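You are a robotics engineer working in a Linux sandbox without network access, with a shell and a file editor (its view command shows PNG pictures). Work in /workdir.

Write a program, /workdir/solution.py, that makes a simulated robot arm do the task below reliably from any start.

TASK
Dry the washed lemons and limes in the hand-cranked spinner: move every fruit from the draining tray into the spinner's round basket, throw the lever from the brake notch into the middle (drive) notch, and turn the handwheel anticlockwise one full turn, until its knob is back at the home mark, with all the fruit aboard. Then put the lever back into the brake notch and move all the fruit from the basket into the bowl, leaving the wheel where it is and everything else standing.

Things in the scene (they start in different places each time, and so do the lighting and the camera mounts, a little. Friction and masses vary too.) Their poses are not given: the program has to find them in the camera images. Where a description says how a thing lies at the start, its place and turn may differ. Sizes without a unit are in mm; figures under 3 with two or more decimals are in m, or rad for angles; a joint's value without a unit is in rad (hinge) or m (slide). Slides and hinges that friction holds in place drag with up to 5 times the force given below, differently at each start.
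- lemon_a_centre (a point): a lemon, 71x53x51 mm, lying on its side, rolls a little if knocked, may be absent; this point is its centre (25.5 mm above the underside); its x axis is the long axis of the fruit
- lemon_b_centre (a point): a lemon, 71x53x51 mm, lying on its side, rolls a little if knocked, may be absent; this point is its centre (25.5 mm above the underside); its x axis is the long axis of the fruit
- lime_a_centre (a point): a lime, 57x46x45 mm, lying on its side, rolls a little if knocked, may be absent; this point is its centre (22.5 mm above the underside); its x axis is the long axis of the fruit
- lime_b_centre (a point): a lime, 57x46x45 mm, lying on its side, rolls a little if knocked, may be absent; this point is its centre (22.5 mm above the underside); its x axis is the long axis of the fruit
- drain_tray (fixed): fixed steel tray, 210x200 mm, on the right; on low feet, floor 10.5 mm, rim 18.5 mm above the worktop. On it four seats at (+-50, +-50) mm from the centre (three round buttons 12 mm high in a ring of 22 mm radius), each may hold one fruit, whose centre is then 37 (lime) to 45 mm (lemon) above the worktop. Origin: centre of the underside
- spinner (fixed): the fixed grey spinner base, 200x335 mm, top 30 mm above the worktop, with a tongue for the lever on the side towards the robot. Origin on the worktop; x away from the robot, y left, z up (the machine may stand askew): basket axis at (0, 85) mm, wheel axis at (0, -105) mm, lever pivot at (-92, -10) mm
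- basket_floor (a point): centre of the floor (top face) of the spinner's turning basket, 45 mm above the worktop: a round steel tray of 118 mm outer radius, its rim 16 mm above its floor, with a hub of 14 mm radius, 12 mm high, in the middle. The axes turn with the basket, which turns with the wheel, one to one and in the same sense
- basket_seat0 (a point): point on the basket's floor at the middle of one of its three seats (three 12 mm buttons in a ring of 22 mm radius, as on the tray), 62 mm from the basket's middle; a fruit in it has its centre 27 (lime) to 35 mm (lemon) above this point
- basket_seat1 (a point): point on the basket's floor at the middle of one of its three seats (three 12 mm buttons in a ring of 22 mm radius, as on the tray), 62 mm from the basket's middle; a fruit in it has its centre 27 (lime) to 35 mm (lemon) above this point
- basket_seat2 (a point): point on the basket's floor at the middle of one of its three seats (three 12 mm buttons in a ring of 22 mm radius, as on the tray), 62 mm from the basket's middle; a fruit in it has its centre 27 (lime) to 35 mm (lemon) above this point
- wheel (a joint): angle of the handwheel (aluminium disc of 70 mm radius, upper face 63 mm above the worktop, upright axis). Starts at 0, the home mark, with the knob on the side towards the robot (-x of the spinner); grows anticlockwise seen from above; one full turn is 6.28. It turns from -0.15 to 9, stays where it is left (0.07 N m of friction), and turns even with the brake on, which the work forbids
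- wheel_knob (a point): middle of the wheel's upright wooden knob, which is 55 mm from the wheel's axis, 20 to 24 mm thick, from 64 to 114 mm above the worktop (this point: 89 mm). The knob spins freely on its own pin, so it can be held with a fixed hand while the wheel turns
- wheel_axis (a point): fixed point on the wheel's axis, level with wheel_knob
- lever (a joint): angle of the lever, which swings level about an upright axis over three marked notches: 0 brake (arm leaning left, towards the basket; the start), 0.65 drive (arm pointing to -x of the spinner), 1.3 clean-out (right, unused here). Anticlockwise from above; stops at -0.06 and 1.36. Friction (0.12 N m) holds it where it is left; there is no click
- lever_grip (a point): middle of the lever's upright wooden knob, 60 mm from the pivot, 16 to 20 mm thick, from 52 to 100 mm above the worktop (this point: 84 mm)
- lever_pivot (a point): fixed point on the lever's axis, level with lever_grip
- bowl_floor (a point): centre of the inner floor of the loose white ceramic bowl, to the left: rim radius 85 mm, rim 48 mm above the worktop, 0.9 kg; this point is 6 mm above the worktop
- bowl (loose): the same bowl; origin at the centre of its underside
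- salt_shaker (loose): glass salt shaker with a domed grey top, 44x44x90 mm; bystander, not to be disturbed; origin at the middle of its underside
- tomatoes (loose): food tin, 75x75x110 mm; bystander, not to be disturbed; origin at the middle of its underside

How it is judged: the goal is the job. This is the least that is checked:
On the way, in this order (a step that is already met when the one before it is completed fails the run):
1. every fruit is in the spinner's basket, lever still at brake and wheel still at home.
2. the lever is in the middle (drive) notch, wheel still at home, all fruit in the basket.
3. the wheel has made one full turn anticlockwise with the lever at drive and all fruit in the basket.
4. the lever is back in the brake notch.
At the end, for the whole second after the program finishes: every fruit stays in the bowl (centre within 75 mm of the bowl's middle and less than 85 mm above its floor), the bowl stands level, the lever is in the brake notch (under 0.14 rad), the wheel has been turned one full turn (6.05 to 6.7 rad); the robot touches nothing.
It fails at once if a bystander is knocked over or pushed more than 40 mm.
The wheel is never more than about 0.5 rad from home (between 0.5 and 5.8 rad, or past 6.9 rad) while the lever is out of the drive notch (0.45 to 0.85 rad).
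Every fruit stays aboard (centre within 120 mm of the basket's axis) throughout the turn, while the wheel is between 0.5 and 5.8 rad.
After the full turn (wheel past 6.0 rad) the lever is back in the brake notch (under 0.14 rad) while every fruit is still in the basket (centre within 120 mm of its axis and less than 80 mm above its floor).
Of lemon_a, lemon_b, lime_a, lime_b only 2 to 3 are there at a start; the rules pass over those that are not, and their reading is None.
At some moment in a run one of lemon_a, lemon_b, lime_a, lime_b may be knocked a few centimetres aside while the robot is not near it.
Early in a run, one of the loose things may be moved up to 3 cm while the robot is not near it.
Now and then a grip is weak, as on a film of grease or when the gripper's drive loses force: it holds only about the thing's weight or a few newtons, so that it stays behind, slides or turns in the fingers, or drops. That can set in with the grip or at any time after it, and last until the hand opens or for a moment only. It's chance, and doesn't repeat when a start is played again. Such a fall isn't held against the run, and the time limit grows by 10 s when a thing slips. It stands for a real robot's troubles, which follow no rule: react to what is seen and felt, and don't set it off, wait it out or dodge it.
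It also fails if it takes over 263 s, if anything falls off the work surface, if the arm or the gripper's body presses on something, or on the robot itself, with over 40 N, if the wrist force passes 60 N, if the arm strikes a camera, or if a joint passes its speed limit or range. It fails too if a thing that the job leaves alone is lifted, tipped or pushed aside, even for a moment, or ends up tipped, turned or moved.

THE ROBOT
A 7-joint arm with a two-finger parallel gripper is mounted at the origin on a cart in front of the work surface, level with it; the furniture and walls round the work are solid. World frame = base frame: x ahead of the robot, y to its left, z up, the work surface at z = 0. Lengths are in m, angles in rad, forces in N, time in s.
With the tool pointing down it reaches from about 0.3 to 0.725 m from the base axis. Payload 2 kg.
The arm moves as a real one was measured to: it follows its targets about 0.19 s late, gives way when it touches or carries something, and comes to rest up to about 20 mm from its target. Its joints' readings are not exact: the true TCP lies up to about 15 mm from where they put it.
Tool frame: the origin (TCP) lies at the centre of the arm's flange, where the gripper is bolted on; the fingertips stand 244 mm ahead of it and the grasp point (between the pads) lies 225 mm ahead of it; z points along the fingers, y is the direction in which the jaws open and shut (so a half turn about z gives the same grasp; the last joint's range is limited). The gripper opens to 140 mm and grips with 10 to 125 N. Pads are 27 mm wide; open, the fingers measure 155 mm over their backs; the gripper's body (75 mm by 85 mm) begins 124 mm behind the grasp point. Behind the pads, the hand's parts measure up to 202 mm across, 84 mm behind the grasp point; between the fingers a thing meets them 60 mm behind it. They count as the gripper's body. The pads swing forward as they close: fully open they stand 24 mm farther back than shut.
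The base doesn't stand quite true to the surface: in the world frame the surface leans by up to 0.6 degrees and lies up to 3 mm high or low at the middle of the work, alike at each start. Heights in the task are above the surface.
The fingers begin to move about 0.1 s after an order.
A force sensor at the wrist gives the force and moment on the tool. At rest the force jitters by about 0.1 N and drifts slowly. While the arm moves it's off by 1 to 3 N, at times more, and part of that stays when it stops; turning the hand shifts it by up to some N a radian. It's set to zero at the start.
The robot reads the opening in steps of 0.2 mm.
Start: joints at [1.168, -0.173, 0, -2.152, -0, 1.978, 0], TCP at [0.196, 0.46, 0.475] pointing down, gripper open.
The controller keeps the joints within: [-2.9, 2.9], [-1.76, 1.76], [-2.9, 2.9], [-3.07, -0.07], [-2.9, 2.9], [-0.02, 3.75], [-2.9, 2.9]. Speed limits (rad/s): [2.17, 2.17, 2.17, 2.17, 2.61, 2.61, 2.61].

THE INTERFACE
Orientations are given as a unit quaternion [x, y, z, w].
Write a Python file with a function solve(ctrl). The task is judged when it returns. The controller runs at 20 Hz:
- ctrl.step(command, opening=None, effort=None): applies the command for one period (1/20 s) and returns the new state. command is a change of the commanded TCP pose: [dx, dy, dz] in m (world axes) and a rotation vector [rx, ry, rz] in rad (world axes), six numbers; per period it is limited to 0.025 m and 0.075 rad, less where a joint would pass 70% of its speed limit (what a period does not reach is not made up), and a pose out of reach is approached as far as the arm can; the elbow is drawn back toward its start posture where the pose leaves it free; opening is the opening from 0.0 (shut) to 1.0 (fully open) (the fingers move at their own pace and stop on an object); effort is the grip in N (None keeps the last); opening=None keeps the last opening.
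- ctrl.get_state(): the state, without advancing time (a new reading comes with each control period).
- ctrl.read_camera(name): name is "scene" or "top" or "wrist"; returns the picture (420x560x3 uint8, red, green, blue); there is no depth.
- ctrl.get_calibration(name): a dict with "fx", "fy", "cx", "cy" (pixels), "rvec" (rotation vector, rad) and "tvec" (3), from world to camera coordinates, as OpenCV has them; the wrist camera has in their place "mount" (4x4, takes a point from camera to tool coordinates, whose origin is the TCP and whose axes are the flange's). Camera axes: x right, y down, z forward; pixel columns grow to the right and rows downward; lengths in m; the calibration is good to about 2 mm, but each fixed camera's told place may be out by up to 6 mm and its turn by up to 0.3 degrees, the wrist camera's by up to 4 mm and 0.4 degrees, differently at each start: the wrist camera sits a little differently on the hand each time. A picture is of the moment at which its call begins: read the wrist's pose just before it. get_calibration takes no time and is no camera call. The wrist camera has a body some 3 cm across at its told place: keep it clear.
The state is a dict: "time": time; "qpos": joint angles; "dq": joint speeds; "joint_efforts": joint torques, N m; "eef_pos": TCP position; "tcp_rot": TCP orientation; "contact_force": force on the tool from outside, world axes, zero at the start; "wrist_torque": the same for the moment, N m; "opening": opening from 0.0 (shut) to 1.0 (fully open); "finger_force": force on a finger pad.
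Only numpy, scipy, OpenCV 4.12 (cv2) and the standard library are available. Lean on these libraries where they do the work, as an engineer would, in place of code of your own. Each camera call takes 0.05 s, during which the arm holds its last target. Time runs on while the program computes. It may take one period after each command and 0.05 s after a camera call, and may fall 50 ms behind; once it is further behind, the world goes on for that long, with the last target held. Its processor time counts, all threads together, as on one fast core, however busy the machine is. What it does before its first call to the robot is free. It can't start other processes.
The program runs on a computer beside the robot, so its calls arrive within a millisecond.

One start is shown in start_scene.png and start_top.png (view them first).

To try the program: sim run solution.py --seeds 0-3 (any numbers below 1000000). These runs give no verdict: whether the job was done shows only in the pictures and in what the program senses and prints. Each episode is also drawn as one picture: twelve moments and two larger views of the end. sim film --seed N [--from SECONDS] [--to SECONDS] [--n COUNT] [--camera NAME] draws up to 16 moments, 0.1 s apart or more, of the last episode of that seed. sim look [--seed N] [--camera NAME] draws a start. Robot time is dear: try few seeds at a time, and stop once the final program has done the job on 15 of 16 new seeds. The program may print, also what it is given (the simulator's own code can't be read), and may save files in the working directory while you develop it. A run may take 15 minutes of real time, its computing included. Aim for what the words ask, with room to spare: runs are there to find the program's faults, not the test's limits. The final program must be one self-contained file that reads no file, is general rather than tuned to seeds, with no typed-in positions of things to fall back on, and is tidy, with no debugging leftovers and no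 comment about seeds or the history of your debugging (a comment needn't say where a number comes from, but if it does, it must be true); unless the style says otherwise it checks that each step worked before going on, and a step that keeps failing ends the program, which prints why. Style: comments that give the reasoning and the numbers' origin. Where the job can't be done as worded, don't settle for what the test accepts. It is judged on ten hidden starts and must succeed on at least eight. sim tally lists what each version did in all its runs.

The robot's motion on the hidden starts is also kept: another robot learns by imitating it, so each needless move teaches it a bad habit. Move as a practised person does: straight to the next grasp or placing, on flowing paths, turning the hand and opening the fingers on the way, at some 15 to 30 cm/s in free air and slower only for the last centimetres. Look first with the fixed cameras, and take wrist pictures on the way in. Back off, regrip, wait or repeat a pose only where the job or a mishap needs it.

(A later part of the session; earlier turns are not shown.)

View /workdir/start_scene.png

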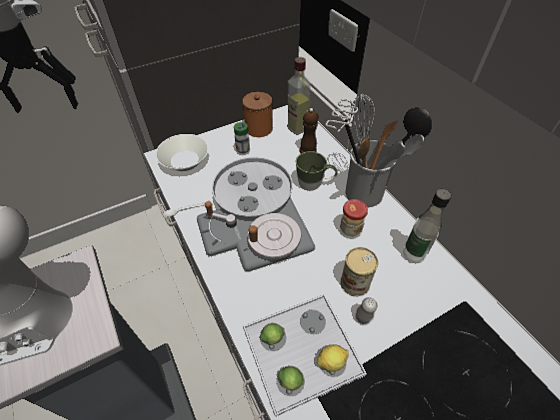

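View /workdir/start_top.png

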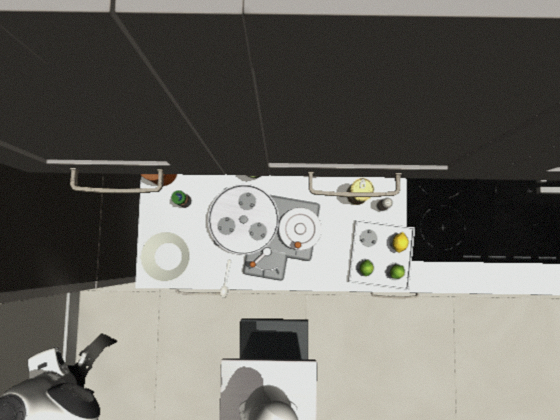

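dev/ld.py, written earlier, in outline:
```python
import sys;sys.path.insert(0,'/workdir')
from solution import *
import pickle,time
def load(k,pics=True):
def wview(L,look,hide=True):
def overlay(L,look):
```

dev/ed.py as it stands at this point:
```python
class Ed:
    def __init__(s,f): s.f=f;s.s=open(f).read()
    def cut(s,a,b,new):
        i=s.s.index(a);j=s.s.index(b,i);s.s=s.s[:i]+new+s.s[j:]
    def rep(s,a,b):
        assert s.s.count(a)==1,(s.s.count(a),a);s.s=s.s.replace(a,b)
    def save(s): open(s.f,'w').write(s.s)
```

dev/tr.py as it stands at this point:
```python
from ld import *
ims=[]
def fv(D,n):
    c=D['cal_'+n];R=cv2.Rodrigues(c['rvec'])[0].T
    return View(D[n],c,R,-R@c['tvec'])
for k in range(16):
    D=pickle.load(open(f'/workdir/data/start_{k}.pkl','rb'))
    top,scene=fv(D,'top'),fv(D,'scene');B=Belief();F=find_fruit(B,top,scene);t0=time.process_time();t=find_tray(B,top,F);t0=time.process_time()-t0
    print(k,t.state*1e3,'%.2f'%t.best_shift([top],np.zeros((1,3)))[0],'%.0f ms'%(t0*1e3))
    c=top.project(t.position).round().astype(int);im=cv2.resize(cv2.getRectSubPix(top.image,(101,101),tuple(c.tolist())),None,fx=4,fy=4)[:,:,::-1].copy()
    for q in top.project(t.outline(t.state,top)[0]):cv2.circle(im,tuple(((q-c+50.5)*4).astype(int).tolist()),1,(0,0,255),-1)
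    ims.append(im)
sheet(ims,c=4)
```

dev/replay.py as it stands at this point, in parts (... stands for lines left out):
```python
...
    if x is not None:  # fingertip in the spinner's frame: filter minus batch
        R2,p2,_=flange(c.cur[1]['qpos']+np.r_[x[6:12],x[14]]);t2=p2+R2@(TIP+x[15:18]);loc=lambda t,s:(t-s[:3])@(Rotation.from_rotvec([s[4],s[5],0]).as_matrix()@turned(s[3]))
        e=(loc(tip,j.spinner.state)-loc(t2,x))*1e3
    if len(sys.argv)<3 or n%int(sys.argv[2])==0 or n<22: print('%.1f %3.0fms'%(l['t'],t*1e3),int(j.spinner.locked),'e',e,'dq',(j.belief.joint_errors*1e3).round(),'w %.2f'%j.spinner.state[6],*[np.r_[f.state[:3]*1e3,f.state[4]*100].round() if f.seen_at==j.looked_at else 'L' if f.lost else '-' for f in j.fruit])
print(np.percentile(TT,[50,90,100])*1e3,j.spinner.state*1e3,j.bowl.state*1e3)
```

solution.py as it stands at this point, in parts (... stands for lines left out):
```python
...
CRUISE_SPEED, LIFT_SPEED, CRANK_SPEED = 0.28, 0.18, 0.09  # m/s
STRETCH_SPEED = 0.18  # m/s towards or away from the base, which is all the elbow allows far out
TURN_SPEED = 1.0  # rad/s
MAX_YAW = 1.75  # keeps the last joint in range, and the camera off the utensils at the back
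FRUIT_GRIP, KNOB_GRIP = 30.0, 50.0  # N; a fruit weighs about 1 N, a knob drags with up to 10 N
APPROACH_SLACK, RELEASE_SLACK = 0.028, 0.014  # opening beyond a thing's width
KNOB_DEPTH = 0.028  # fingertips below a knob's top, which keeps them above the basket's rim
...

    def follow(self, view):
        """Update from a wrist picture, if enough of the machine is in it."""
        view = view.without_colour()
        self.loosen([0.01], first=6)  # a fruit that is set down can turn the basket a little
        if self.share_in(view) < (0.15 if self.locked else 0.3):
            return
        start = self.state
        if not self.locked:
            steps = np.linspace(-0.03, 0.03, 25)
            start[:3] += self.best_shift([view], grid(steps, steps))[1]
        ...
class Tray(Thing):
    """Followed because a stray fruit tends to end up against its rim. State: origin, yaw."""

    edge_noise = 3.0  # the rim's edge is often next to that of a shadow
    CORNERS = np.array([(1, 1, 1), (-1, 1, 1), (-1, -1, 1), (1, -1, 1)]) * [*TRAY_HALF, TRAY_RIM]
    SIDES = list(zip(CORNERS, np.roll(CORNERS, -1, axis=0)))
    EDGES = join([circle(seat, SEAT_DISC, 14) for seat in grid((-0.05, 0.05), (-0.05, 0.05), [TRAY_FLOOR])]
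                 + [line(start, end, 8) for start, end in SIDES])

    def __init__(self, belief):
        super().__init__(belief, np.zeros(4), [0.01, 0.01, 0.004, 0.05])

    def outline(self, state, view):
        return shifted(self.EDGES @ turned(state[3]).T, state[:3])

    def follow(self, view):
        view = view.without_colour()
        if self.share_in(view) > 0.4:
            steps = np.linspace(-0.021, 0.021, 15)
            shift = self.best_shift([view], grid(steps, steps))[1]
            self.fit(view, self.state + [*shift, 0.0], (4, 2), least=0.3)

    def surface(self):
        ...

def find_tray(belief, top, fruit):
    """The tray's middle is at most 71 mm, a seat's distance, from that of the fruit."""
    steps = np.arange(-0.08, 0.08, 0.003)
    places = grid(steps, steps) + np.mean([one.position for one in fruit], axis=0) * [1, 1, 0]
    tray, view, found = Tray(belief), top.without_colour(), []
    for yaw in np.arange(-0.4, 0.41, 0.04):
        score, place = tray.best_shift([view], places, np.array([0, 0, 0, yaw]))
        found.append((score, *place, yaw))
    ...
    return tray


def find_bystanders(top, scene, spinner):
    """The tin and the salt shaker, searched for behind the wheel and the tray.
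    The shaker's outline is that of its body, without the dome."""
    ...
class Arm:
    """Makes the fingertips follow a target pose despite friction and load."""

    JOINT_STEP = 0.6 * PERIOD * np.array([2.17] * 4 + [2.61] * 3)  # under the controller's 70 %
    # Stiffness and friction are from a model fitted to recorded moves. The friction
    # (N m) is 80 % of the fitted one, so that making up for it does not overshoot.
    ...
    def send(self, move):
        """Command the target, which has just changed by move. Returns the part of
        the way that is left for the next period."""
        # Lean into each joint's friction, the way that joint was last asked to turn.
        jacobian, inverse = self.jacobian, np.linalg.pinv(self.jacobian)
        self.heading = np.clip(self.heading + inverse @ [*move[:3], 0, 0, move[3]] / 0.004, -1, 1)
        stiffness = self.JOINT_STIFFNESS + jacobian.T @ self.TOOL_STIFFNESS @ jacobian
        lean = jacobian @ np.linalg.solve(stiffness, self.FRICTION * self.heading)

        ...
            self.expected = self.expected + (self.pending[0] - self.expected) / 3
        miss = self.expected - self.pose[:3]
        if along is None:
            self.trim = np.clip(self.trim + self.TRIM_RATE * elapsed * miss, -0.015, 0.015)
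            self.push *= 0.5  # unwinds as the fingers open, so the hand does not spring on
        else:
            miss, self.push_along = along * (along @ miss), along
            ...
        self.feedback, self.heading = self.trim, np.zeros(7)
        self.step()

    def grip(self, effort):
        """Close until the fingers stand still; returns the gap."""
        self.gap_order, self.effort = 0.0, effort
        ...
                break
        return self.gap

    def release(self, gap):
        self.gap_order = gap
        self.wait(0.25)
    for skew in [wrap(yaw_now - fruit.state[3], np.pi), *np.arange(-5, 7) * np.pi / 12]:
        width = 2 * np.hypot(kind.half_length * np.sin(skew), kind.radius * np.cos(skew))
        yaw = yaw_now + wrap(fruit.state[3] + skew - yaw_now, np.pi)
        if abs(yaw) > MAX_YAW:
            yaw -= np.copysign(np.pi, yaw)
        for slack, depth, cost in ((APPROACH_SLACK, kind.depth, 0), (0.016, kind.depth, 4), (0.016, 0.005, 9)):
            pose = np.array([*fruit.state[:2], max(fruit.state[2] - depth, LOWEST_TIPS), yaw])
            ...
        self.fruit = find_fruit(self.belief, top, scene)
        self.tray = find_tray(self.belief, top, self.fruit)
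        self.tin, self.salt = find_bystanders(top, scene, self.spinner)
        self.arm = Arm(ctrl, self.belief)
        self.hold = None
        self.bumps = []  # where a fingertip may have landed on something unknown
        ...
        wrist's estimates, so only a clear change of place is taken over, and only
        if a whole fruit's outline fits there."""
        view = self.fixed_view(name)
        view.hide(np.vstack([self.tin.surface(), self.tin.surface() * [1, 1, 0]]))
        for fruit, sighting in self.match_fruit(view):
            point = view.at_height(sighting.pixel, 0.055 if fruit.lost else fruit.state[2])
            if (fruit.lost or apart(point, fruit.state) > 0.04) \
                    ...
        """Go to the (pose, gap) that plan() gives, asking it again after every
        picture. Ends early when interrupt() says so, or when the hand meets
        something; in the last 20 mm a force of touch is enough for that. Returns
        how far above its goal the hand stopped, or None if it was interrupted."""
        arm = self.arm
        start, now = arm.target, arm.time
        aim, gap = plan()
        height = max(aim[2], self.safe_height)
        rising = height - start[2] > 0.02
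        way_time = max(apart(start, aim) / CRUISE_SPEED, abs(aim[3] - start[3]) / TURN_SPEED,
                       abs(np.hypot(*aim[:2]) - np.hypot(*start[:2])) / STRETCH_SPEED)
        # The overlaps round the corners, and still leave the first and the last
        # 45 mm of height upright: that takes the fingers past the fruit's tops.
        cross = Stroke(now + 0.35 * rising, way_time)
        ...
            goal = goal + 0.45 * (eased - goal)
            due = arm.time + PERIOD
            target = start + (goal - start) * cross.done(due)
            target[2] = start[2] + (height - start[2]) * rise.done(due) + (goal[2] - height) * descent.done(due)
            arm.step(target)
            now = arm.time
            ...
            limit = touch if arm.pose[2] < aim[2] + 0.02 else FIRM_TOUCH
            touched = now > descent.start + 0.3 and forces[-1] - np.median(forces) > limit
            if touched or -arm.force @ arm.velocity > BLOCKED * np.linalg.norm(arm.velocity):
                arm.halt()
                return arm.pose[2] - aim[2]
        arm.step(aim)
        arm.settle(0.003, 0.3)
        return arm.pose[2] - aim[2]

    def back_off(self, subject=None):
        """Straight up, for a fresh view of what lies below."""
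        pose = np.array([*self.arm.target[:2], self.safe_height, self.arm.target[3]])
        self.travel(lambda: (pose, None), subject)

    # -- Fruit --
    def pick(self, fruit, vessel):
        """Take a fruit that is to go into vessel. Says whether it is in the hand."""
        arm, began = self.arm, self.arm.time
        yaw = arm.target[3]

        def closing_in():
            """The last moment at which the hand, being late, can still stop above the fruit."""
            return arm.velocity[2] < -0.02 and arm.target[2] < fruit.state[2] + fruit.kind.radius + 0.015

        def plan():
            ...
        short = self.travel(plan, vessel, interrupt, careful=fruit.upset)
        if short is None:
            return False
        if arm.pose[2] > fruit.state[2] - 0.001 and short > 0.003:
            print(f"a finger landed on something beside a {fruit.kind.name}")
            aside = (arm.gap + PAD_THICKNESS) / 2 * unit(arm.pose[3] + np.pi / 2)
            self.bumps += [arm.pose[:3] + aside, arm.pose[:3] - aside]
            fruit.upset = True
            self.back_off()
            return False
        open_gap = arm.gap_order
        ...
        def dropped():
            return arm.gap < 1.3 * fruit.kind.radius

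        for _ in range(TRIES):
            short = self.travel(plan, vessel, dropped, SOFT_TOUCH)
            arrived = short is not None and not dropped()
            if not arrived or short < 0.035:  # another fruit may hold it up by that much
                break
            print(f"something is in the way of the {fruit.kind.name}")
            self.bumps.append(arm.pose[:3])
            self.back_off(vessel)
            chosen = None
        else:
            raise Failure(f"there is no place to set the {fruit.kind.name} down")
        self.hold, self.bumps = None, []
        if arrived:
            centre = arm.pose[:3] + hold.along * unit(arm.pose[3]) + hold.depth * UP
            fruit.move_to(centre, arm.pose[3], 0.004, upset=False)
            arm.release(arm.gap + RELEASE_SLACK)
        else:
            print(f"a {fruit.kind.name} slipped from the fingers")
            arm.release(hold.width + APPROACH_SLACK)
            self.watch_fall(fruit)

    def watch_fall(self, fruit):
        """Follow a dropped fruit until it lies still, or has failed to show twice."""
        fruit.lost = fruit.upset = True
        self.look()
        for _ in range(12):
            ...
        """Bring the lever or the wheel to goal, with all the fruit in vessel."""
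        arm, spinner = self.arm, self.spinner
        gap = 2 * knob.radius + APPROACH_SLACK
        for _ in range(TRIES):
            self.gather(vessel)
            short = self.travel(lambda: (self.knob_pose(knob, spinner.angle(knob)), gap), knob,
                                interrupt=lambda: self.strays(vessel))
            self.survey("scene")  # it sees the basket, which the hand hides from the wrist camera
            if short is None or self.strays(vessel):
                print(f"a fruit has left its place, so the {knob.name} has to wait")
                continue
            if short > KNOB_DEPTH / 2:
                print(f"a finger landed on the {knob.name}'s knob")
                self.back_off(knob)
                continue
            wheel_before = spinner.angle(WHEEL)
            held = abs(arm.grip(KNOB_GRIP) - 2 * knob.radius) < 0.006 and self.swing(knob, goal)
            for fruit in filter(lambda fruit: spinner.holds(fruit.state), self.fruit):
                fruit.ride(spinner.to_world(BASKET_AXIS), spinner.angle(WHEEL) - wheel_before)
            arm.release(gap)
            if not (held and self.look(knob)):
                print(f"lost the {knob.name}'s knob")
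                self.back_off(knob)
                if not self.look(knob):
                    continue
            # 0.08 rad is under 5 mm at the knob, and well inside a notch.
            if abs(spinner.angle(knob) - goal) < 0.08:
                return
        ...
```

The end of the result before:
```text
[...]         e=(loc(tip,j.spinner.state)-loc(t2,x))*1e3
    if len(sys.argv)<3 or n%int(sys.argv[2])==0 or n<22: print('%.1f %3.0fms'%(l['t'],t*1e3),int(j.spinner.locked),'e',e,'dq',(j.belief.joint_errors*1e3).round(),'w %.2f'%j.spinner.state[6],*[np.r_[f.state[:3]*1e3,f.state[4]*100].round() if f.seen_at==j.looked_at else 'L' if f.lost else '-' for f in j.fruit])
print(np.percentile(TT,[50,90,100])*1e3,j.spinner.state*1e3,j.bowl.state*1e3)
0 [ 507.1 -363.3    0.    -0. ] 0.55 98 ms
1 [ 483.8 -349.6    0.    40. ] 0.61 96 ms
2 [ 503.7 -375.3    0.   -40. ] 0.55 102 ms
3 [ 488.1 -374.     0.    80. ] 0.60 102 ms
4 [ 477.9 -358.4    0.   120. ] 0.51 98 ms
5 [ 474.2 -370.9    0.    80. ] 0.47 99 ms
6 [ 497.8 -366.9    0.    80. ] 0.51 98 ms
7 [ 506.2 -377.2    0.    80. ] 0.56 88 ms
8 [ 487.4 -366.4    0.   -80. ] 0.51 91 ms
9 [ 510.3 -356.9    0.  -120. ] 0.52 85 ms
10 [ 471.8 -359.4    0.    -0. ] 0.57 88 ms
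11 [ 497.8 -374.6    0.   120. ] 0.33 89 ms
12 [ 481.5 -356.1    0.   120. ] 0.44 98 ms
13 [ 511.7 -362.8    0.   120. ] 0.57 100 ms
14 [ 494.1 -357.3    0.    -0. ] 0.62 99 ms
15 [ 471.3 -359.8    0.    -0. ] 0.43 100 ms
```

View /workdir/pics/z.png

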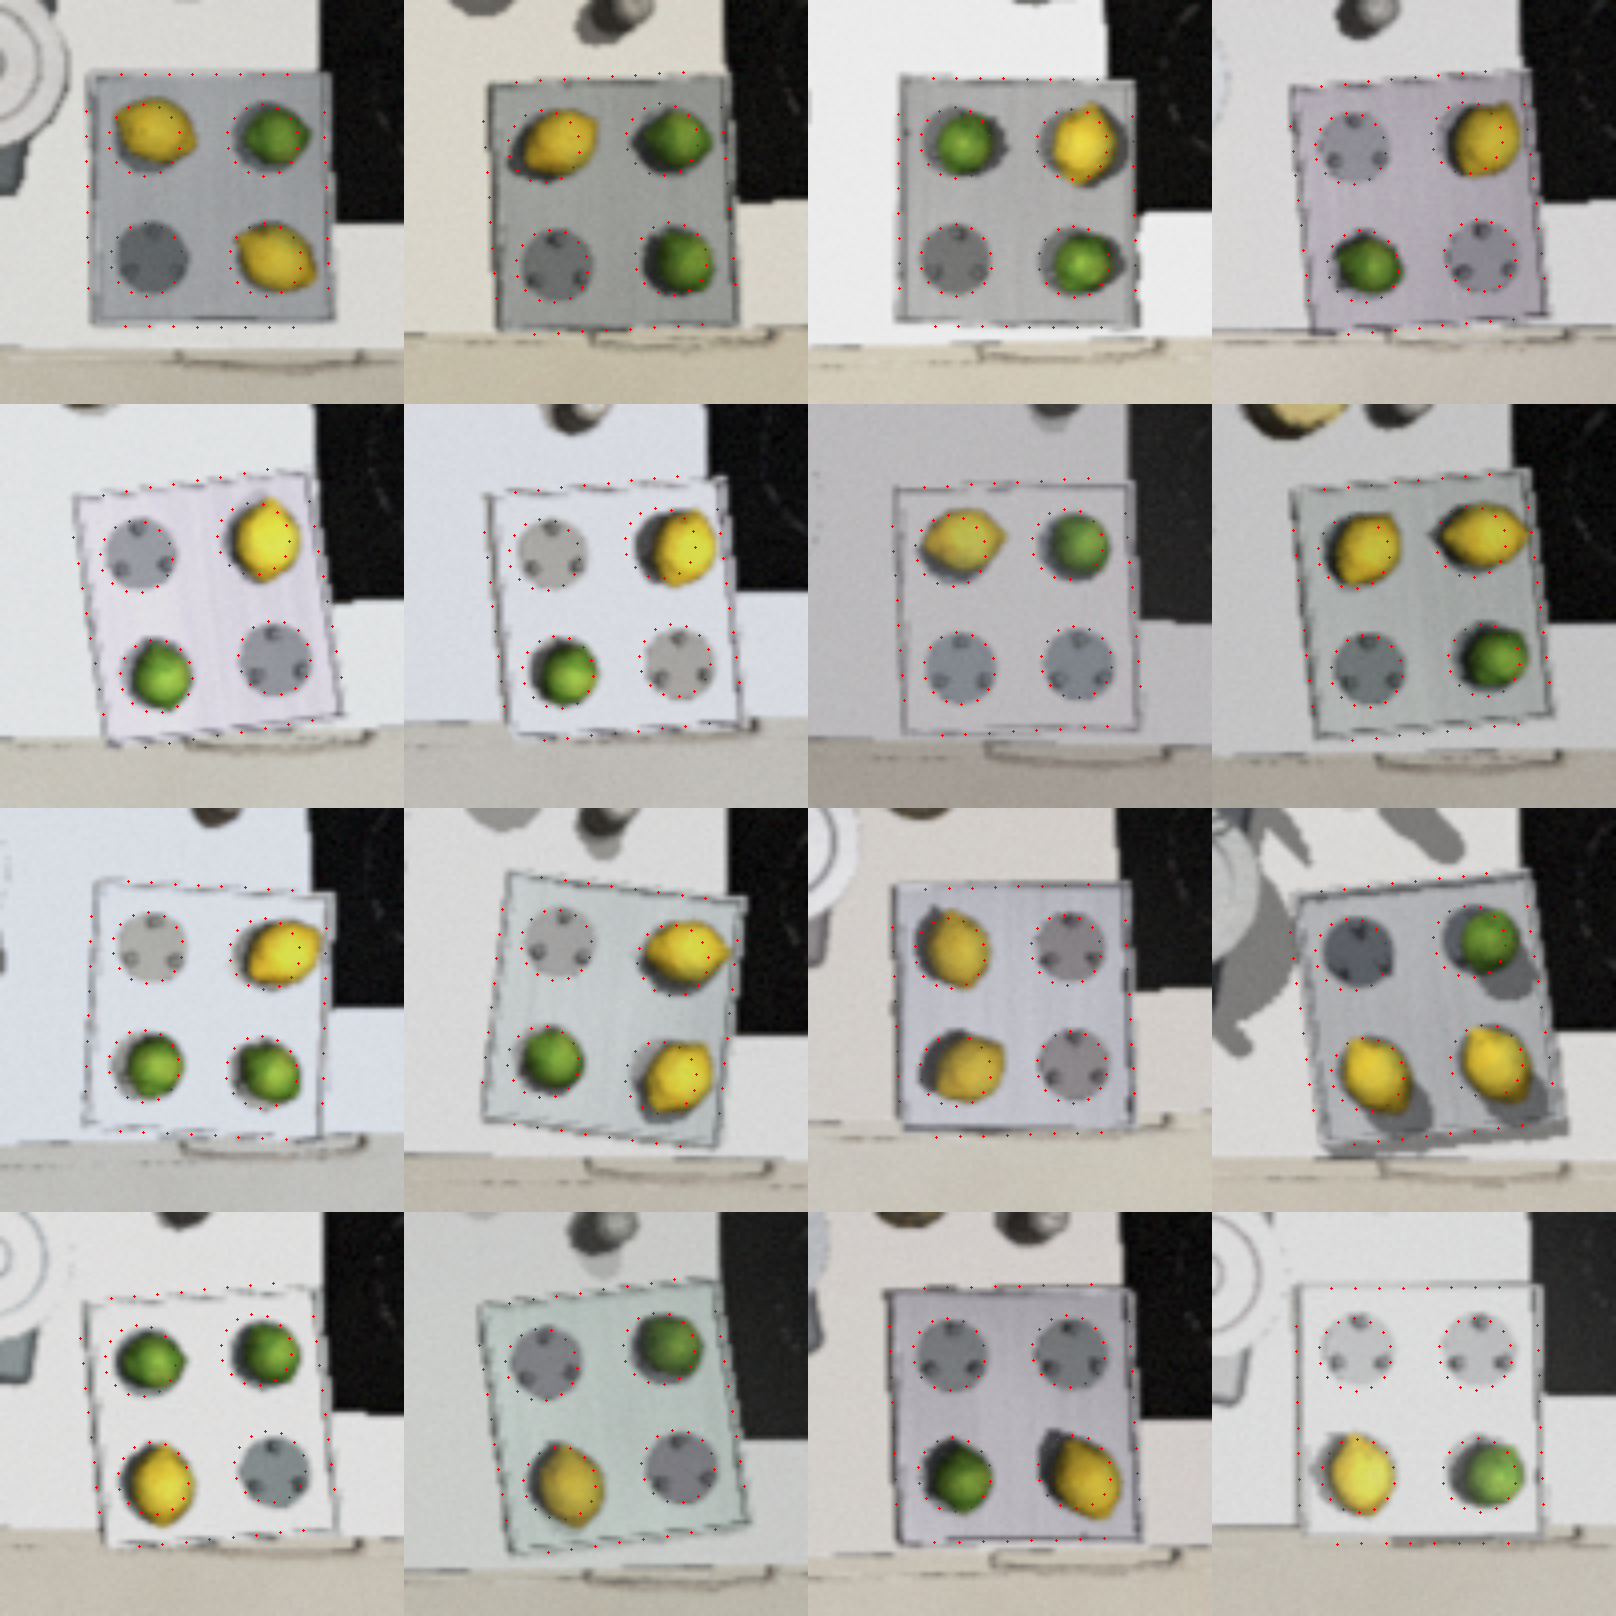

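```bash
cd /workdir && export OMP_NUM_THREADS=1 OPENBLAS_NUM_THREADS=1 && cat > dev/rp2.py <<'E'
from ld import *
ims=[]
for k in map(int,sys.argv[1:]):
    L=load(k)
    class C:
        cur=None
        def get_calibration(s,n):return L['cal'][n]
        def get_state(s):return s.cur[1] if s.cur else L['pics'][0][1]
        def read_camera(s,n):return s.cur[2] if s.cur else [p for p in L['pics'] if p[0]==n][0][2]
    c=C();j=Job(c);prev=None;TT=[];off=[];print('run',k,j.tray.state*1e3);shown=0
    for n,l in enumerate(L['looks']):
        if l['t']>36:break
        c.cur=L['pics'][l['pic']]
        if prev is not None and l['hold']!=prev: f=j.fruit[prev];s=l['fruit'][prev][1];f.move_to(s[:3],s[3],.006,False)
        prev=l['hold'];j.hold=None if prev is None else Hold(j.fruit[prev],0,.01,.05)
        o=j.belief.covariance[j.tray.index[3],j.tray.index[3]];ok=[]
        of=j.tray.fit;j.tray.fit=lambda *a,**k:ok.append(Tray.fit(j.tray,*a,**k))
        t=time.process_time();j.look();t=time.process_time()-t;TT.append(t)
        if ok:
            v=j.wrist_view().without_colour();ol=j.tray.seen(v);e,nm,fd=v.edges(ol,v.grey,3);d=((e-v.project(ol[0]))*nm).sum(1)/np.array([v.scale(p) for p in ol[0]])*1e3;d[~fd]=np.nan;off.append(d)
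            if n<26 or n%6==0:print('%.1f %3.0fms'%(l['t'],t*1e3),ok,j.tray.state*1e3,*[f.state[:3]*1e3-l['fruit'][i][1][:3]*1e3 for i,f in enumerate(j.fruit) if f.seen_at==j.looked_at])
            if l['t']>3.6 and shown<3 and n%2:
                shown+=1;im=v.image[:,:,::-1].copy()
                for q in v.project(ol[0]):cv2.circle(im,tuple(q.round().astype(int).tolist()),1,(0,0,255),-1)
                ims.append(im)
    off=np.array(off);print('discs',np.nanmedian(off[:,:56]),'sides',[np.nanmedian(off[:,56+8*i:64+8*i]).round(2) for i in range(4)],np.percentile(TT,[50,90,100])*1e3)
sheet(ims)
E
python3 dev/rp2.py 0 1 2 3
```

View /workdir/pics/z.png

```text
run 0 [ 494.6 -358.8    0.   -40. ]
3.1  73ms [True] [ 493.9 -364.5    6.2   -8. ] [ 0.2  0.7 -0. ] [ 0.2  0.9 -0.2]
3.4  62ms [True] [ 494.4 -365.2    5.5   -2.4] [0.2 0.7 0.1] [0.2 0.9 0. ]
3.6  38ms [True] [ 495.2 -365.     4.7   -1. ] [0.1 0.7 0.6] [0.4 0.9 0. ] [-0.1  0.9  0.5]
3.9  36ms [True] [ 495.1 -365.     4.6   -1.3] [0.2 0.8 0.5] [ 0.4  0.9 -0. ]
4.1  58ms [True] [ 495.1 -364.7    4.7   -1.3] [0.2 0.8 0.3] [ 0.4  0.8 -0.2]
5.2  41ms [True] [ 495.  -364.4    4.6    0.4] [ 0.2  0.5 -0.3]
5.5  39ms [True] [ 495.  -364.4    4.6    1.1] [ 0.1  0.3 -0.3]
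5.8  35ms [True] [ 494.9 -364.3    4.7    1.1] [ 0.1  0.4 -0.3]
6.0  46ms [True] [ 494.9 -364.2    4.9    0.8] [ 0.   0.4 -0.3]
6.2  43ms [True] [ 495.  -364.2    5.2   -0.1] [ 0.1  0.6 -0.1] [-0.1  0.6  0.4]
6.5  60ms [True] [ 495.  -364.1    5.5   -0.5] [0.2 0.5 0.3] [-0.   0.5  0.5]
6.8  62ms [True] [ 494.9 -364.7    5.6    0.1] [0.8 0.8 0.7] [0.2 1.2 0.9]
7.0  53ms [True] [ 494.9 -364.6    5.7    0.8] [0.3 0.9 0.9]
7.2  58ms [True] [ 494.8 -364.6    5.7    0.9] [0.1 0.8 0.9]
discs 0.025714765012984496 sides [np.float64(-0.22), np.float64(0.23), np.float64(-0.34), np.float64(-0.2)] [35.8 60.3 72.9]
run 1 [ 492.  -364.1    0.    -0. ]
2.9  61ms [False] [ 492.  -364.1    0.    -0. ]
3.1  55ms [False] [ 492.  -364.1    0.    -0. ] [0. 0. 0.]
3.4  55ms [False] [ 492.  -364.1    0.    -0. ] [0. 0. 0.] [0. 0. 0.]
3.6  70ms [True] [ 491.6 -365.3    1.6  -45.9] [ 0.3  0.7 -0. ] [ 0.5  0.7 -0.1]
3.9  71ms [True] [ 492.3 -364.8    1.3  -54.9] [ 0.3  0.6 -0. ] [ 0.4  0.7 -0.1]
4.1  70ms [True] [ 492.4 -364.3    0.8  -56.7] [0.2 0.4 0. ] [ 0.3  0.4 -0.1]
6.0  49ms [True] [ 492.5 -364.2    1.   -56.5] [ 0.3  0.3 -0.2]
6.2  57ms [True] [ 492.5 -364.4    1.   -58.9]
6.5  41ms [True] [ 492.6 -364.3    1.3  -59.8]
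7.0  51ms [False] [ 492.6 -364.3    1.3  -59.5] [ 0.3  0.5 -0.5]
7.2  66ms [False] [ 492.6 -364.3    1.3  -59.5] [-0.5 -1.5 -4.2]
7.4  55ms [False] [ 492.6 -364.3    1.3  -59.4] [-0.5 -1.1 -3.9]
8.6  49ms [False] [ 492.6 -364.3    1.3  -59.3]
10.3  51ms [True] [ 492.7 -364.3    1.8  -60.9]
12.0  50ms [True] [ 492.8 -364.1    2.2  -61.7] [ 0.6  0.3 -0.1]
13.5  27ms [True] [ 492.7 -364.     2.4  -62.4]
discs 0.13273046820098605 sides [np.float64(2.75), np.float64(1.24), np.float64(-2.19), np.float64(-1.79)] [44.9 62.2 70.6]
run 2 [ 478.4 -365.9    0.    80. ]
3.0  47ms [False] [ 478.4 -365.9    0.    80. ] [0. 0. 0.]
3.3  51ms [True] [ 484.2 -373.     4.3   54.9] [ 0.3  0.8 -0.2]
3.5  41ms [True] [ 484.  -372.8    4.9   53.6] [ 0.3  0.6 -0.1] [ 0.3  0.7 -0.3]
3.8  42ms [True] [ 484.1 -372.8    4.5   51.7] [ 0.4  0.6 -0.1] [ 0.4  0.7 -0.4]
4.0  49ms [True] [ 484.7 -372.6    4.5   54.2] [0.8 1.1 0.3] [ 0.6  0.8 -0.2]
5.2  33ms [True] [ 484.6 -372.     5.4   52.3] [1.  0.4 0.9]
5.5  27ms [False] [ 484.6 -372.     5.4   52.3]
5.7  31ms [True] [ 487.  -371.9    3.6   54.4] [0.5 0.  0.8]
6.0  27ms [True] [ 487.1 -372.     3.3   54.2] [ 0.3 -0.1  0.8]
6.2  29ms [True] [ 487.1 -371.9    3.2   54.7] [ 0.3 -0.2  0.8]
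6.5  37ms [True] [ 487.  -372.     3.1   55.9] [ 0.6 -0.2  0.6]
6.7  23ms [True] [ 487.  -372.2    3.    56.9]
7.0  20ms [True] [ 487.1 -372.2    3.    57.4]
7.5  51ms [False] [ 487.2 -371.8    2.6   57.3] [ 2.1  0.2 -0.3]
7.7  55ms [False] [ 487.2 -371.8    2.6   57.2] [ 1.7 -0.3 -1.6]
9.0  37ms [True] [ 487.2 -372.7    2.7   56.5] [1.1 0.3 0.1] [ 1.7  0.3 -2.4]
10.5  36ms [False] [ 487.2 -372.7    2.6   57. ] [ 1.3 -0.1  0.2] [ 1.7  0.5 -1.2]
12.8  29ms [False] [ 487.1 -372.6    2.6   57.1] [1.1 0.7 1.5]
14.3  32ms [False] [ 487.1 -372.5    2.5   57.8] [ 1.4 -0.2  0.5] [1.2 0.6 1.6]
16.7  35ms [False] [ 487.  -372.5    2.5   57.8] [ 1.4 -0.2  0.5] [1.1 0.6 1.4]
18.7  22ms [False] [ 487.  -372.5    2.4   58.4]
20.5  41ms [True] [ 487.  -372.5    2.4   58.6] [ 1.2 -0.1  0.7] [1.2 0.6 1.5]
24.3  41ms [True] [ 487.  -372.5    2.3   59.2] [ 1.3 -0.   0.7] [1.1 0.6 1.3]
30.0  24ms [True] [ 486.9 -372.5    2.4   59.8]
31.5  22ms [False] [ 486.8 -372.3    2.6   59.7] [ 1.  -0.3  0.9]
33.6  29ms [True] [ 486.8 -372.3    2.6   59.6] [ 0.6 -0.1  1.6]
discs 0.03477926937290664 sides [np.float64(2.4), np.float64(-1.76), np.float64(-0.89), np.float64(-0.14)] [29.4 41.5 54.9]
run 3 [ 502.2 -353.5    0.   -40. ]
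3.0  22ms [False] [ 502.2 -353.5    0.   -40. ]
3.3  33ms [False] [ 502.2 -353.5    0.   -40. ] [0. 0. 0.]
3.5  36ms [True] [ 502.3 -366.2    4.5  -43. ] [ 1.   1.8 -0.3]
3.8  35ms [True] [ 503.  -366.     3.3  -39.4] [ 0.7  1.3 -0.3] [1.  1.8 1. ]
4.0  41ms [True] [ 502.8 -364.8    3.1  -40.6] [ 0.2  0.8 -1.1] [0.3 0.8 0.7]
4.3  26ms [True] [ 502.8 -363.3    3.3  -39.9] [-0.1  0.5 -1.1] [-0.2 -0.1  0.2]
5.4  19ms [False] [ 502.8 -363.2    3.   -39.5] [-0.3 -1.   0.7]
5.7  22ms [False] [ 502.8 -363.2    2.9  -39.4] [-0.3 -1.1  1. ]
5.9  23ms [False] [ 502.8 -363.2    2.8  -39.3] [-0.3 -1.1  1.1]
6.2  21ms [False] [ 502.8 -363.2    2.8  -39.4] [-0.3 -1.1  1.1]
6.7  25ms [True] [ 503.  -362.8    3.2  -40.1] [-0.8 -1.5  3. ] [-0.4 -1.8  2.5]
6.9  26ms [True] [ 503.  -362.8    3.1  -41. ] [-0.7 -1.8  3.8] [-0.5 -2.1  2.8]
7.1  28ms [True] [ 503.1 -362.8    3.1  -41.5] [-0.8 -2.   4.3] [-0.6 -2.3  3. ]
7.4  32ms [True] [ 503.1 -362.8    2.9  -41.5] [-0.8 -2.2  4.3] [-0.7 -2.5  3. ]
7.6  42ms [True] [ 503.1 -362.9    2.8  -40.9] [-0.9 -2.4  4.1] [-0.9 -2.5  3. ]
7.9  37ms [True] [ 503.1 -363.     2.8  -40.9] [-1.  -2.5  4.4] [-1.1 -2.6  3.1]
9.7  26ms [True] [ 503.3 -362.6    2.6  -40.7] [-1.5 -3.6  3.6]
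11.2  24ms [False] [ 503.5 -362.6    2.4  -41. ]
14.6  41ms [False] [ 501.9 -362.7    1.2  -39.2]
16.1  31ms [False] [ 501.5 -363.9    1.4  -41.1] [-1.9  3.   3.3]
18.2  45ms [True] [ 501.6 -362.6    1.1  -39.9]
30.3  74ms [False] [ 501.1 -362.5    1.5  -41.4] [-0.6  1.7  2.8] [ 0.1  3.1 -0.2]
32.0  60ms [True] [ 502.5 -360.7    2.2  -37. ] [0.1 5.8 2.7] [0.1 5.3 1. ]
discs 0.017589883754108887 sides [np.float64(0.66), np.float64(-1.0), np.float64(-0.76), np.float64(-1.3)] [32.1 58.5 77.4]
```

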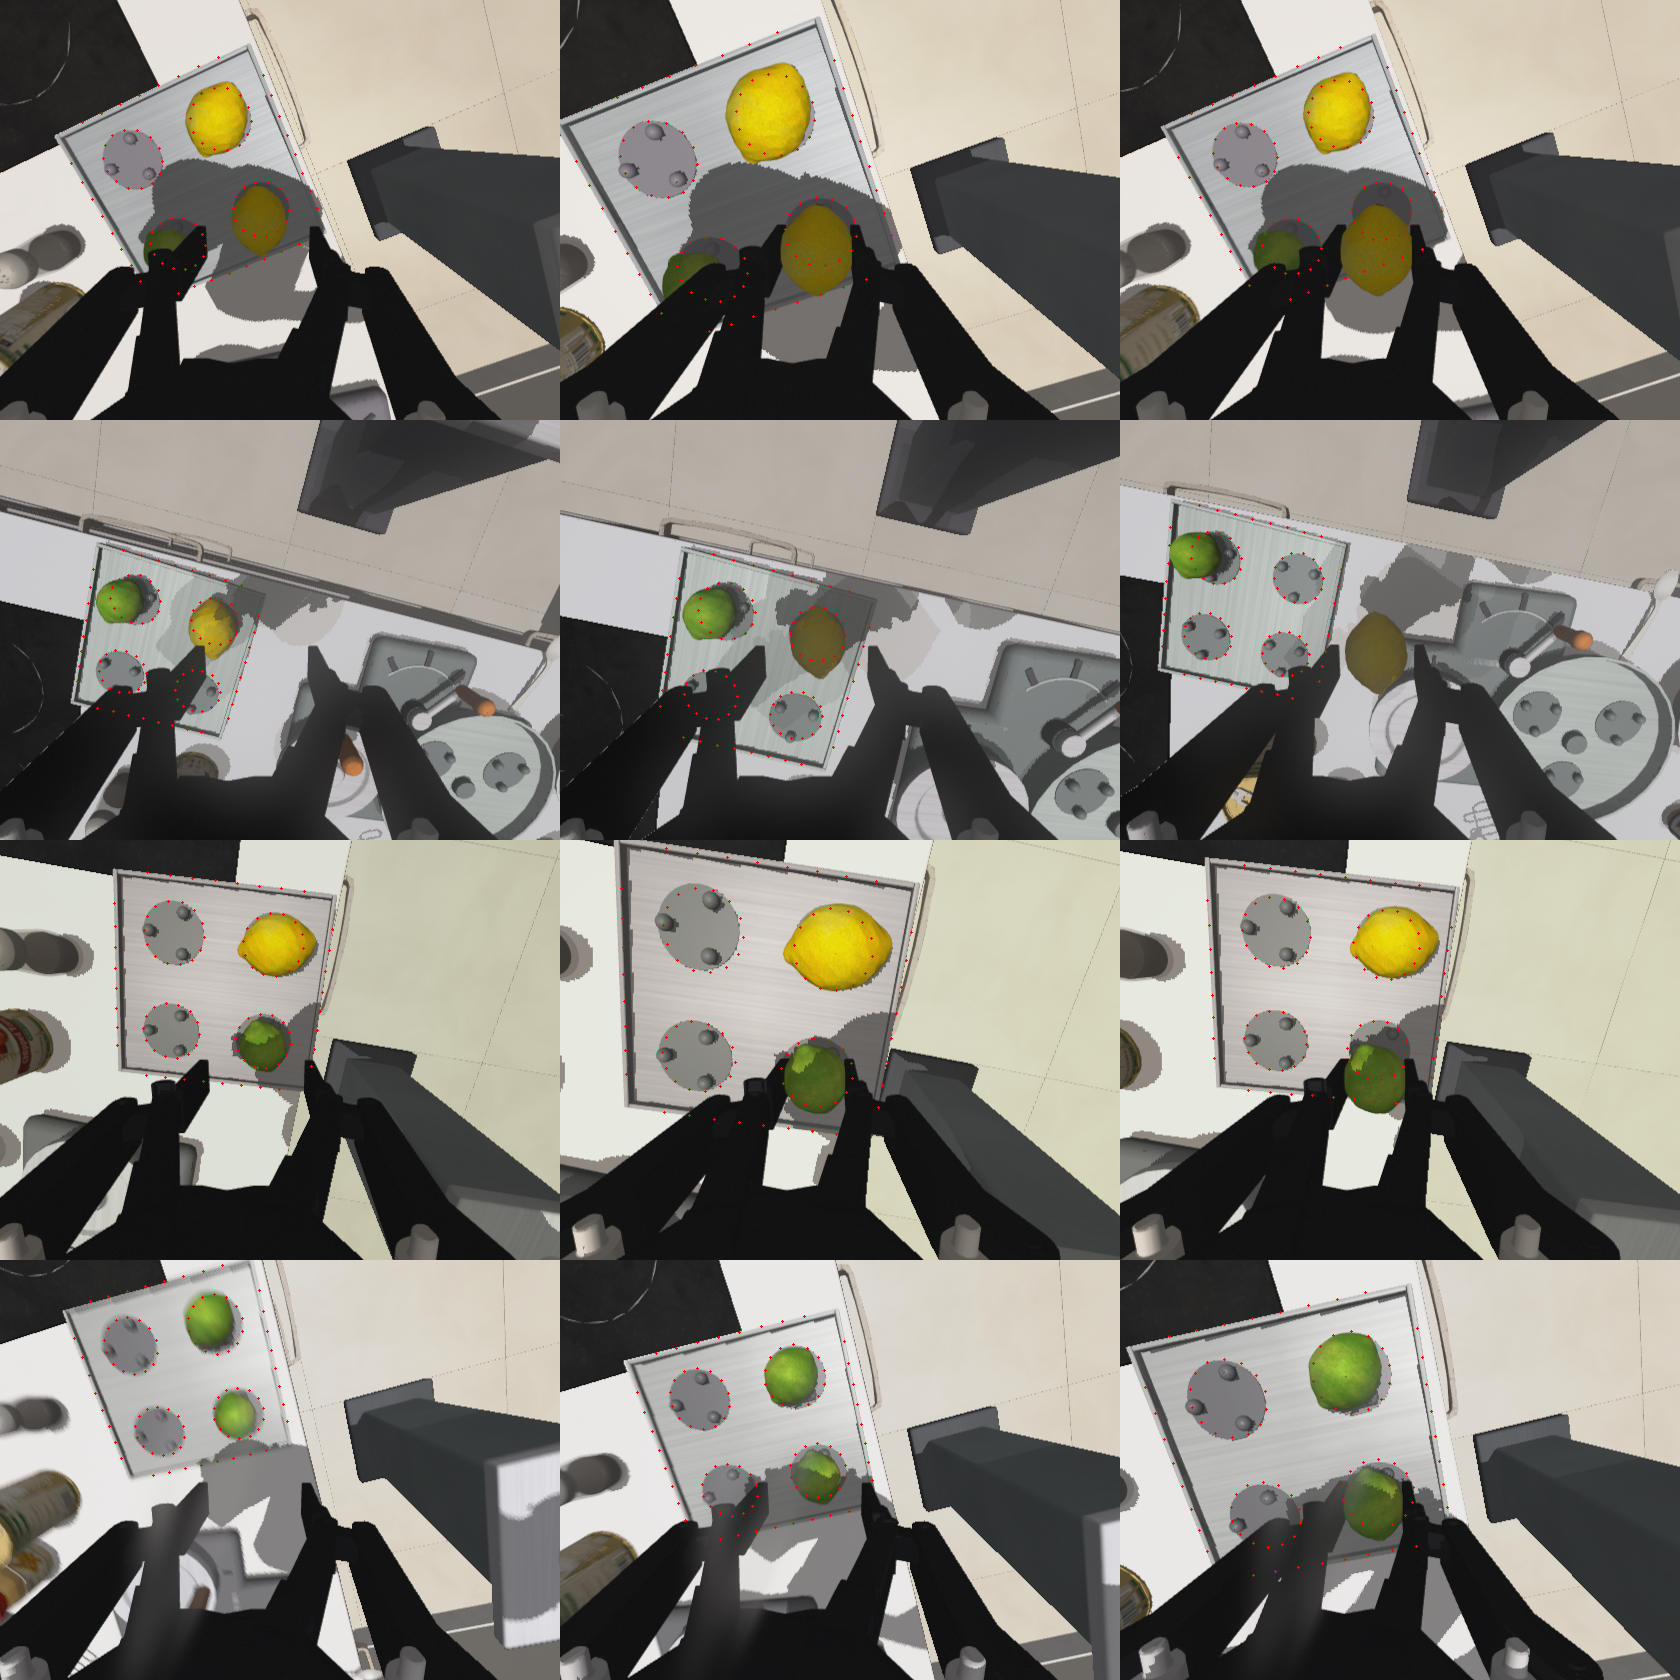

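```bash
cd /workdir && cat > dev/p5.py <<'E'
from ed import Ed
e=Ed('/workdir/solution.py')
e.rep('''    edge_noise = 3.0  # the rim's edge is often next to that of a shadow
''','''    edge_noise = 5.0  # the rim shows several edges side by side
''')
e.rep('''[0.01, 0.01, 0.004, 0.05])
''','''[0.01, 0.01, 0.004, 0.05])
        self.fits = 0
''')
e.rep('''        view = view.without_colour()
        if self.share_in(view) > 0.4:
            steps = np.linspace(-0.021, 0.021, 15)
            shift = self.best_shift([view], grid(steps, steps))[1]
            self.fit(view, self.state + [*shift, 0.0], (4, 2), least=0.3)
''','''        """Two wrist pictures are enough; more would let a wrong edge gain weight."""
        if self.fits < 2 and self.share_in(view) > 0.6:
            view, steps = view.without_colour(), np.linspace(-0.021, 0.021, 15)
            shift = self.best_shift([view], grid(steps, steps))[1]
            self.fits += self.fit(view, self.state + [*shift, 0.0], (4, 2), least=0.3)
''')
e.rep("steps = np.arange(-0.08, 0.08, 0.003)","steps = np.linspace(-0.072, 0.072, 37)")
e.rep("np.arange(-0.4, 0.41, 0.04)","np.arange(-0.35, 0.36, 0.05)")
e.rep('''def find_bystanders(''','''def find_clutter(view, fruit):
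    """Mask of the coloured things that are not fruit. Half hidden, the olive mug
    would pass for a lemon that is being looked for."""
    mask = view.coloured.copy()
    for one in fruit:
        pixel = view.project(one.position).round().astype(int).tolist()
        cv2.circle(mask, pixel, round(0.06 * view.scale(one.position)), 0, -1)
    return cv2.dilate(mask, np.ones((5, 5)))


def find_bystanders(''')
e.rep('''        self.arm = Arm(ctrl''','''        self.clutter = {"top": find_clutter(top, self.fruit), "scene": find_clutter(scene, self.fruit)}
        self.arm = Arm(ctrl''')
e.rep('''        view.hide(np.vstack([self.tin.surface(), self.tin.surface() * [1, 1, 0]]))
''','''        view.clear &= ~self.clutter[name]
        view.hide(np.vstack([self.tin.surface(), self.tin.surface() * [1, 1, 0]]))  # it may have been moved
''')
e.rep('''MAX_YAW = 1.75  # keeps the last joint in range, and the camera off the utensils at the back
''','''MAX_YAW = 1.75  # keeps the camera off the utensils at the back
MAX_TWIST = 2.4  # hand against arm; the elbow's swing adds up to 0.3 at the last joint, which stops at 2.9
''')
e.rep('''        if abs(yaw) > MAX_YAW:
''','''        if abs(yaw) > MAX_YAW or abs(yaw - np.arctan2(fruit.state[1], fruit.state[0])) > MAX_TWIST:
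''')
e.rep("JOINT_STEP = 0.6 * PERIOD * np.array([2.17] * 4 + [2.61] * 3)  # under the controller's 70 %",
      "# The controller allows 70 %, but spends some of that on drawing the elbow back.\n    JOINT_STEP = 0.55 * PERIOD * np.array([2.17] * 4 + [2.61] * 3)")
e.rep('''        # Lean into each joint's friction, the way that joint was last asked to turn.
        jacobian, inverse = self.jacobian, np.linalg.pinv(self.jacobian)
        self.heading = np.clip(self.heading + inverse @ [*move[:3], 0, 0, move[3]] / 0.004, -1, 1)
''','''        # Lean into each joint's friction, the way that joint last had to turn:
        # for the move, or as the controller draws the elbow back.
        jacobian, inverse = self.jacobian, np.linalg.pinv(self.jacobian)
        elbow_drift = (np.eye(7) - inverse @ jacobian) @ self.state["dq"] * PERIOD
        turns = inverse @ [*move[:3], 0, 0, move[3]] + elbow_drift
        self.heading = np.clip(self.heading + turns / 0.004, -1, 1)
''')
e.rep("-0.015, 0.015)\n            self.push *=","-0.025, 0.025)\n            self.push *=")
e.cut("    def grip(self, effort):","    def release(",'''    def close(self, effort):
        """Shut the fingers; False if they stand on something without their force."""
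        self.gap_order, self.effort = 0.0, effort
        self.wait(0.15)  # the fingers start 0.1 s late
        for _ in range(12):  # time enough for the whole stroke
            before = self.gap
            self.step()
            if abs(before - self.gap) < 0.0005 and (self.gap < 0.005 or self.state["finger_force"] > effort / 2):
                return True
        return False

    def grip(self, effort):
        """Take hold, afresh if the first grip feels weak; returns the gap."""
        open_gap = self.gap_order
        if not self.close(effort):
            print("the grip feels weak")
            self.release(open_gap)
            self.close(effort)
        return self.gap

''')
e.rep('''        how far above its goal the hand stopped, or None''','''        how far from its goal the hand stopped, or None''')
e.rep('''        way_time = max(apart(start, aim) / CRUISE_SPEED, abs(aim[3] - start[3]) / TURN_SPEED,
                       abs(np.hypot(*aim[:2]) - np.hypot(*start[:2])) / STRETCH_SPEED)
''','''        # A long way bows out round the base, where a straight one would fold the arm up.
        middle, radii = (start + aim)[:2] / 2, np.hypot(*np.transpose([start[:2], aim[:2]]))
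        bow = middle * max(0.0, 0.9 * radii.min() / np.hypot(*middle) - 1)
        way_time = max(np.hypot(apart(start, aim), 2 * np.hypot(*bow)) / CRUISE_SPEED,
                       np.ptp(radii) / STRETCH_SPEED, abs(aim[3] - start[3]) / TURN_SPEED)
''')
e.rep('''            target[2] = start[2] + (height''','''            target[:2] += bow * np.sin(np.pi * cross.done(due)) ** 2
            target[2] = start[2] + (height''')
e.rep('''                arm.halt()
                return arm.pose[2] - aim[2]
        arm.step(aim)
        arm.settle(0.003, 0.3)
        return arm.pose[2] - aim[2]
''','''                arm.halt()
                break
        else:
            arm.step(aim)
            arm.settle(0.003, 0.3)
        return np.linalg.norm((arm.pose - aim)[:3])
''')
e.rep('''        if arm.pose[2] > fruit.state[2] - 0.001 and short > 0.003:
            print(f"a finger landed on something beside a {fruit.kind.name}")
            aside = (arm.gap + PAD_THICKNESS) / 2 * unit(arm.pose[3] + np.pi / 2)
            self.bumps += [arm.pose[:3] + aside, arm.pose[:3] - aside]
            fruit.upset = True
''','''        if short > (0.004 if arm.pose[2] > fruit.state[2] - 0.001 else 0.02):  # past its waist is far enough
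            print(f"a finger landed on something beside a {fruit.kind.name}")
            self.avoid_these_fingers(fruit)
''')
e.rep('''    # -- Fruit --
''','''    # -- Fruit --
    def avoid_these_fingers(self, fruit):
        """Make the next try at the fruit put the fingertips somewhere else."""
        arm = self.arm
        aside = (arm.gap + PAD_THICKNESS) / 2 * unit(arm.pose[3] + np.pi / 2)
        self.bumps += [arm.pose[:3] + aside, arm.pose[:3] - aside]
        fruit.upset = True

''')
e.cut("        for _ in range(TRIES):\n            short = self.travel(plan, vessel, dropped","    def watch_fall",'''        for _ in range(TRIES):
            short = self.travel(plan, vessel, dropped, SOFT_TOUCH)
            slipped, caught = dropped(), arm.force[2] < -FIRM_TOUCH
            if slipped or caught or short < 0.035:  # another fruit may hold it up by that much
                break
            print(f"something is in the way of the {fruit.kind.name}")
            self.bumps.append(arm.pose[:3])
            self.back_off(vessel)
            chosen = None
        else:
            raise Failure(f"there is no place to set the {fruit.kind.name} down")
        self.hold, self.bumps = None, []
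        if slipped:
            print(f"a {fruit.kind.name} slipped from the fingers")
            arm.release(hold.width + APPROACH_SLACK)
            self.watch_fall(fruit)
            return
        fruit.move_to(arm.pose[:3] + hold.along * unit(arm.pose[3]) + hold.depth * UP, arm.pose[3], 0.004, caught)
        if caught:
            print(f"the fingers caught something fixed along with a {fruit.kind.name}")
            self.avoid_these_fingers(fruit)
        arm.release(arm.gap + RELEASE_SLACK)

''')
e.rep("slipped, caught = dropped(), arm.force[2] < -FIRM_TOUCH","slipped, caught = short is None or dropped(), arm.force[2] < -BLOCKED / 1.5")
e.rep("arm.force[2] < -BLOCKED / 1.5","arm.force[2] < -0.75 * BLOCKED")
e.save()
E
cd dev && python3 p5.py && cd .. && export OMP_NUM_THREADS=1 OPENBLAS_NUM_THREADS=1 && python3 dev/tr.py && python3 dev/rp2.py 0 1 2 3 | grep -v discs; python3 - <<'E'
import pickle,numpy as np
S=pickle.load(open('/workdir/data/run_3.pkl','rb'))['steps']
print(np.array([s[0]['dq'] for s in S if 46.6<s[0]['time']<47]).round(3))
E
```

```text
0 [ 507.1 -362.3    0.    -0. ] 0.52 38 ms
1 [ 484.8 -351.6    0.    50. ] 0.63 43 ms
2 [ 505.7 -374.3    0.   -50. ] 0.54 37 ms
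3 [ 487.1 -374.     0.    50. ] 0.59 36 ms
4 [ 476.9 -359.4    0.   100. ] 0.53 41 ms
5 [ 474.2 -373.9    0.   100. ] 0.48 42 ms
6 [ 494.8 -367.9    0.    50. ] 0.50 41 ms
7 [ 506.2 -376.2    0.   100. ] 0.57 36 ms
8 [ 484.4 -365.4    0.  -100. ] 0.46 41 ms
9 [ 510.3 -355.9    0.  -100. ] 0.50 39 ms
10 [ 473.8 -360.4    0.    -0. ] 0.59 39 ms
11 [ 497.8 -376.6    0.   100. ] 0.35 36 ms
12 [ 480.5 -358.1    0.   100. ] 0.50 37 ms
13 [ 510.7 -362.8    0.   100. ] 0.58 41 ms
14 [ 491.1 -354.3    0.    -0. ] 0.58 35 ms
15 [ 478.3 -356.8    0.    -0. ] 0.32 39 ms
run 0 [ 494.6 -357.8    0.    -0. ]
[[ 0.086  0.102 -0.001  0.102 -0.006 -0.004  0.087]
 [ 0.015  0.069 -0.     0.055  0.003  0.     0.017]
 [-0.001  0.014 -0.052  0.007 -0.     0.002 -0.001]
 [-0.001 -0.002 -0.049  0.003  0.    -0.005 -0.002]
 [ 0.002 -0.001 -0.036  0.007 -0.001 -0.01  -0.003]
 [ 0.001 -0.002 -0.002  0.014  0.001 -0.015  0.001]]
Traceback (most recent call last):
  File "/workdir/dev/rp2.py", line 18, in <module>
    t=time.process_time();j.look();t=time.process_time()-t;TT.append(t)
                          ~~~~~~^^
  File "/workdir/solution.py", line 1093, in look
    self.tray.follow(view)
    ~~~~~~~~~~~~~~~~^^^^^^
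  File "/workdir/solution.py", line 562, in follow
    self.fits += self.fit(view, self.state + [*shift, 0.0], (4, 2), least=0.3)
TypeError: unsupported operand type(s) for +=: 'int' and 'NoneType'
```

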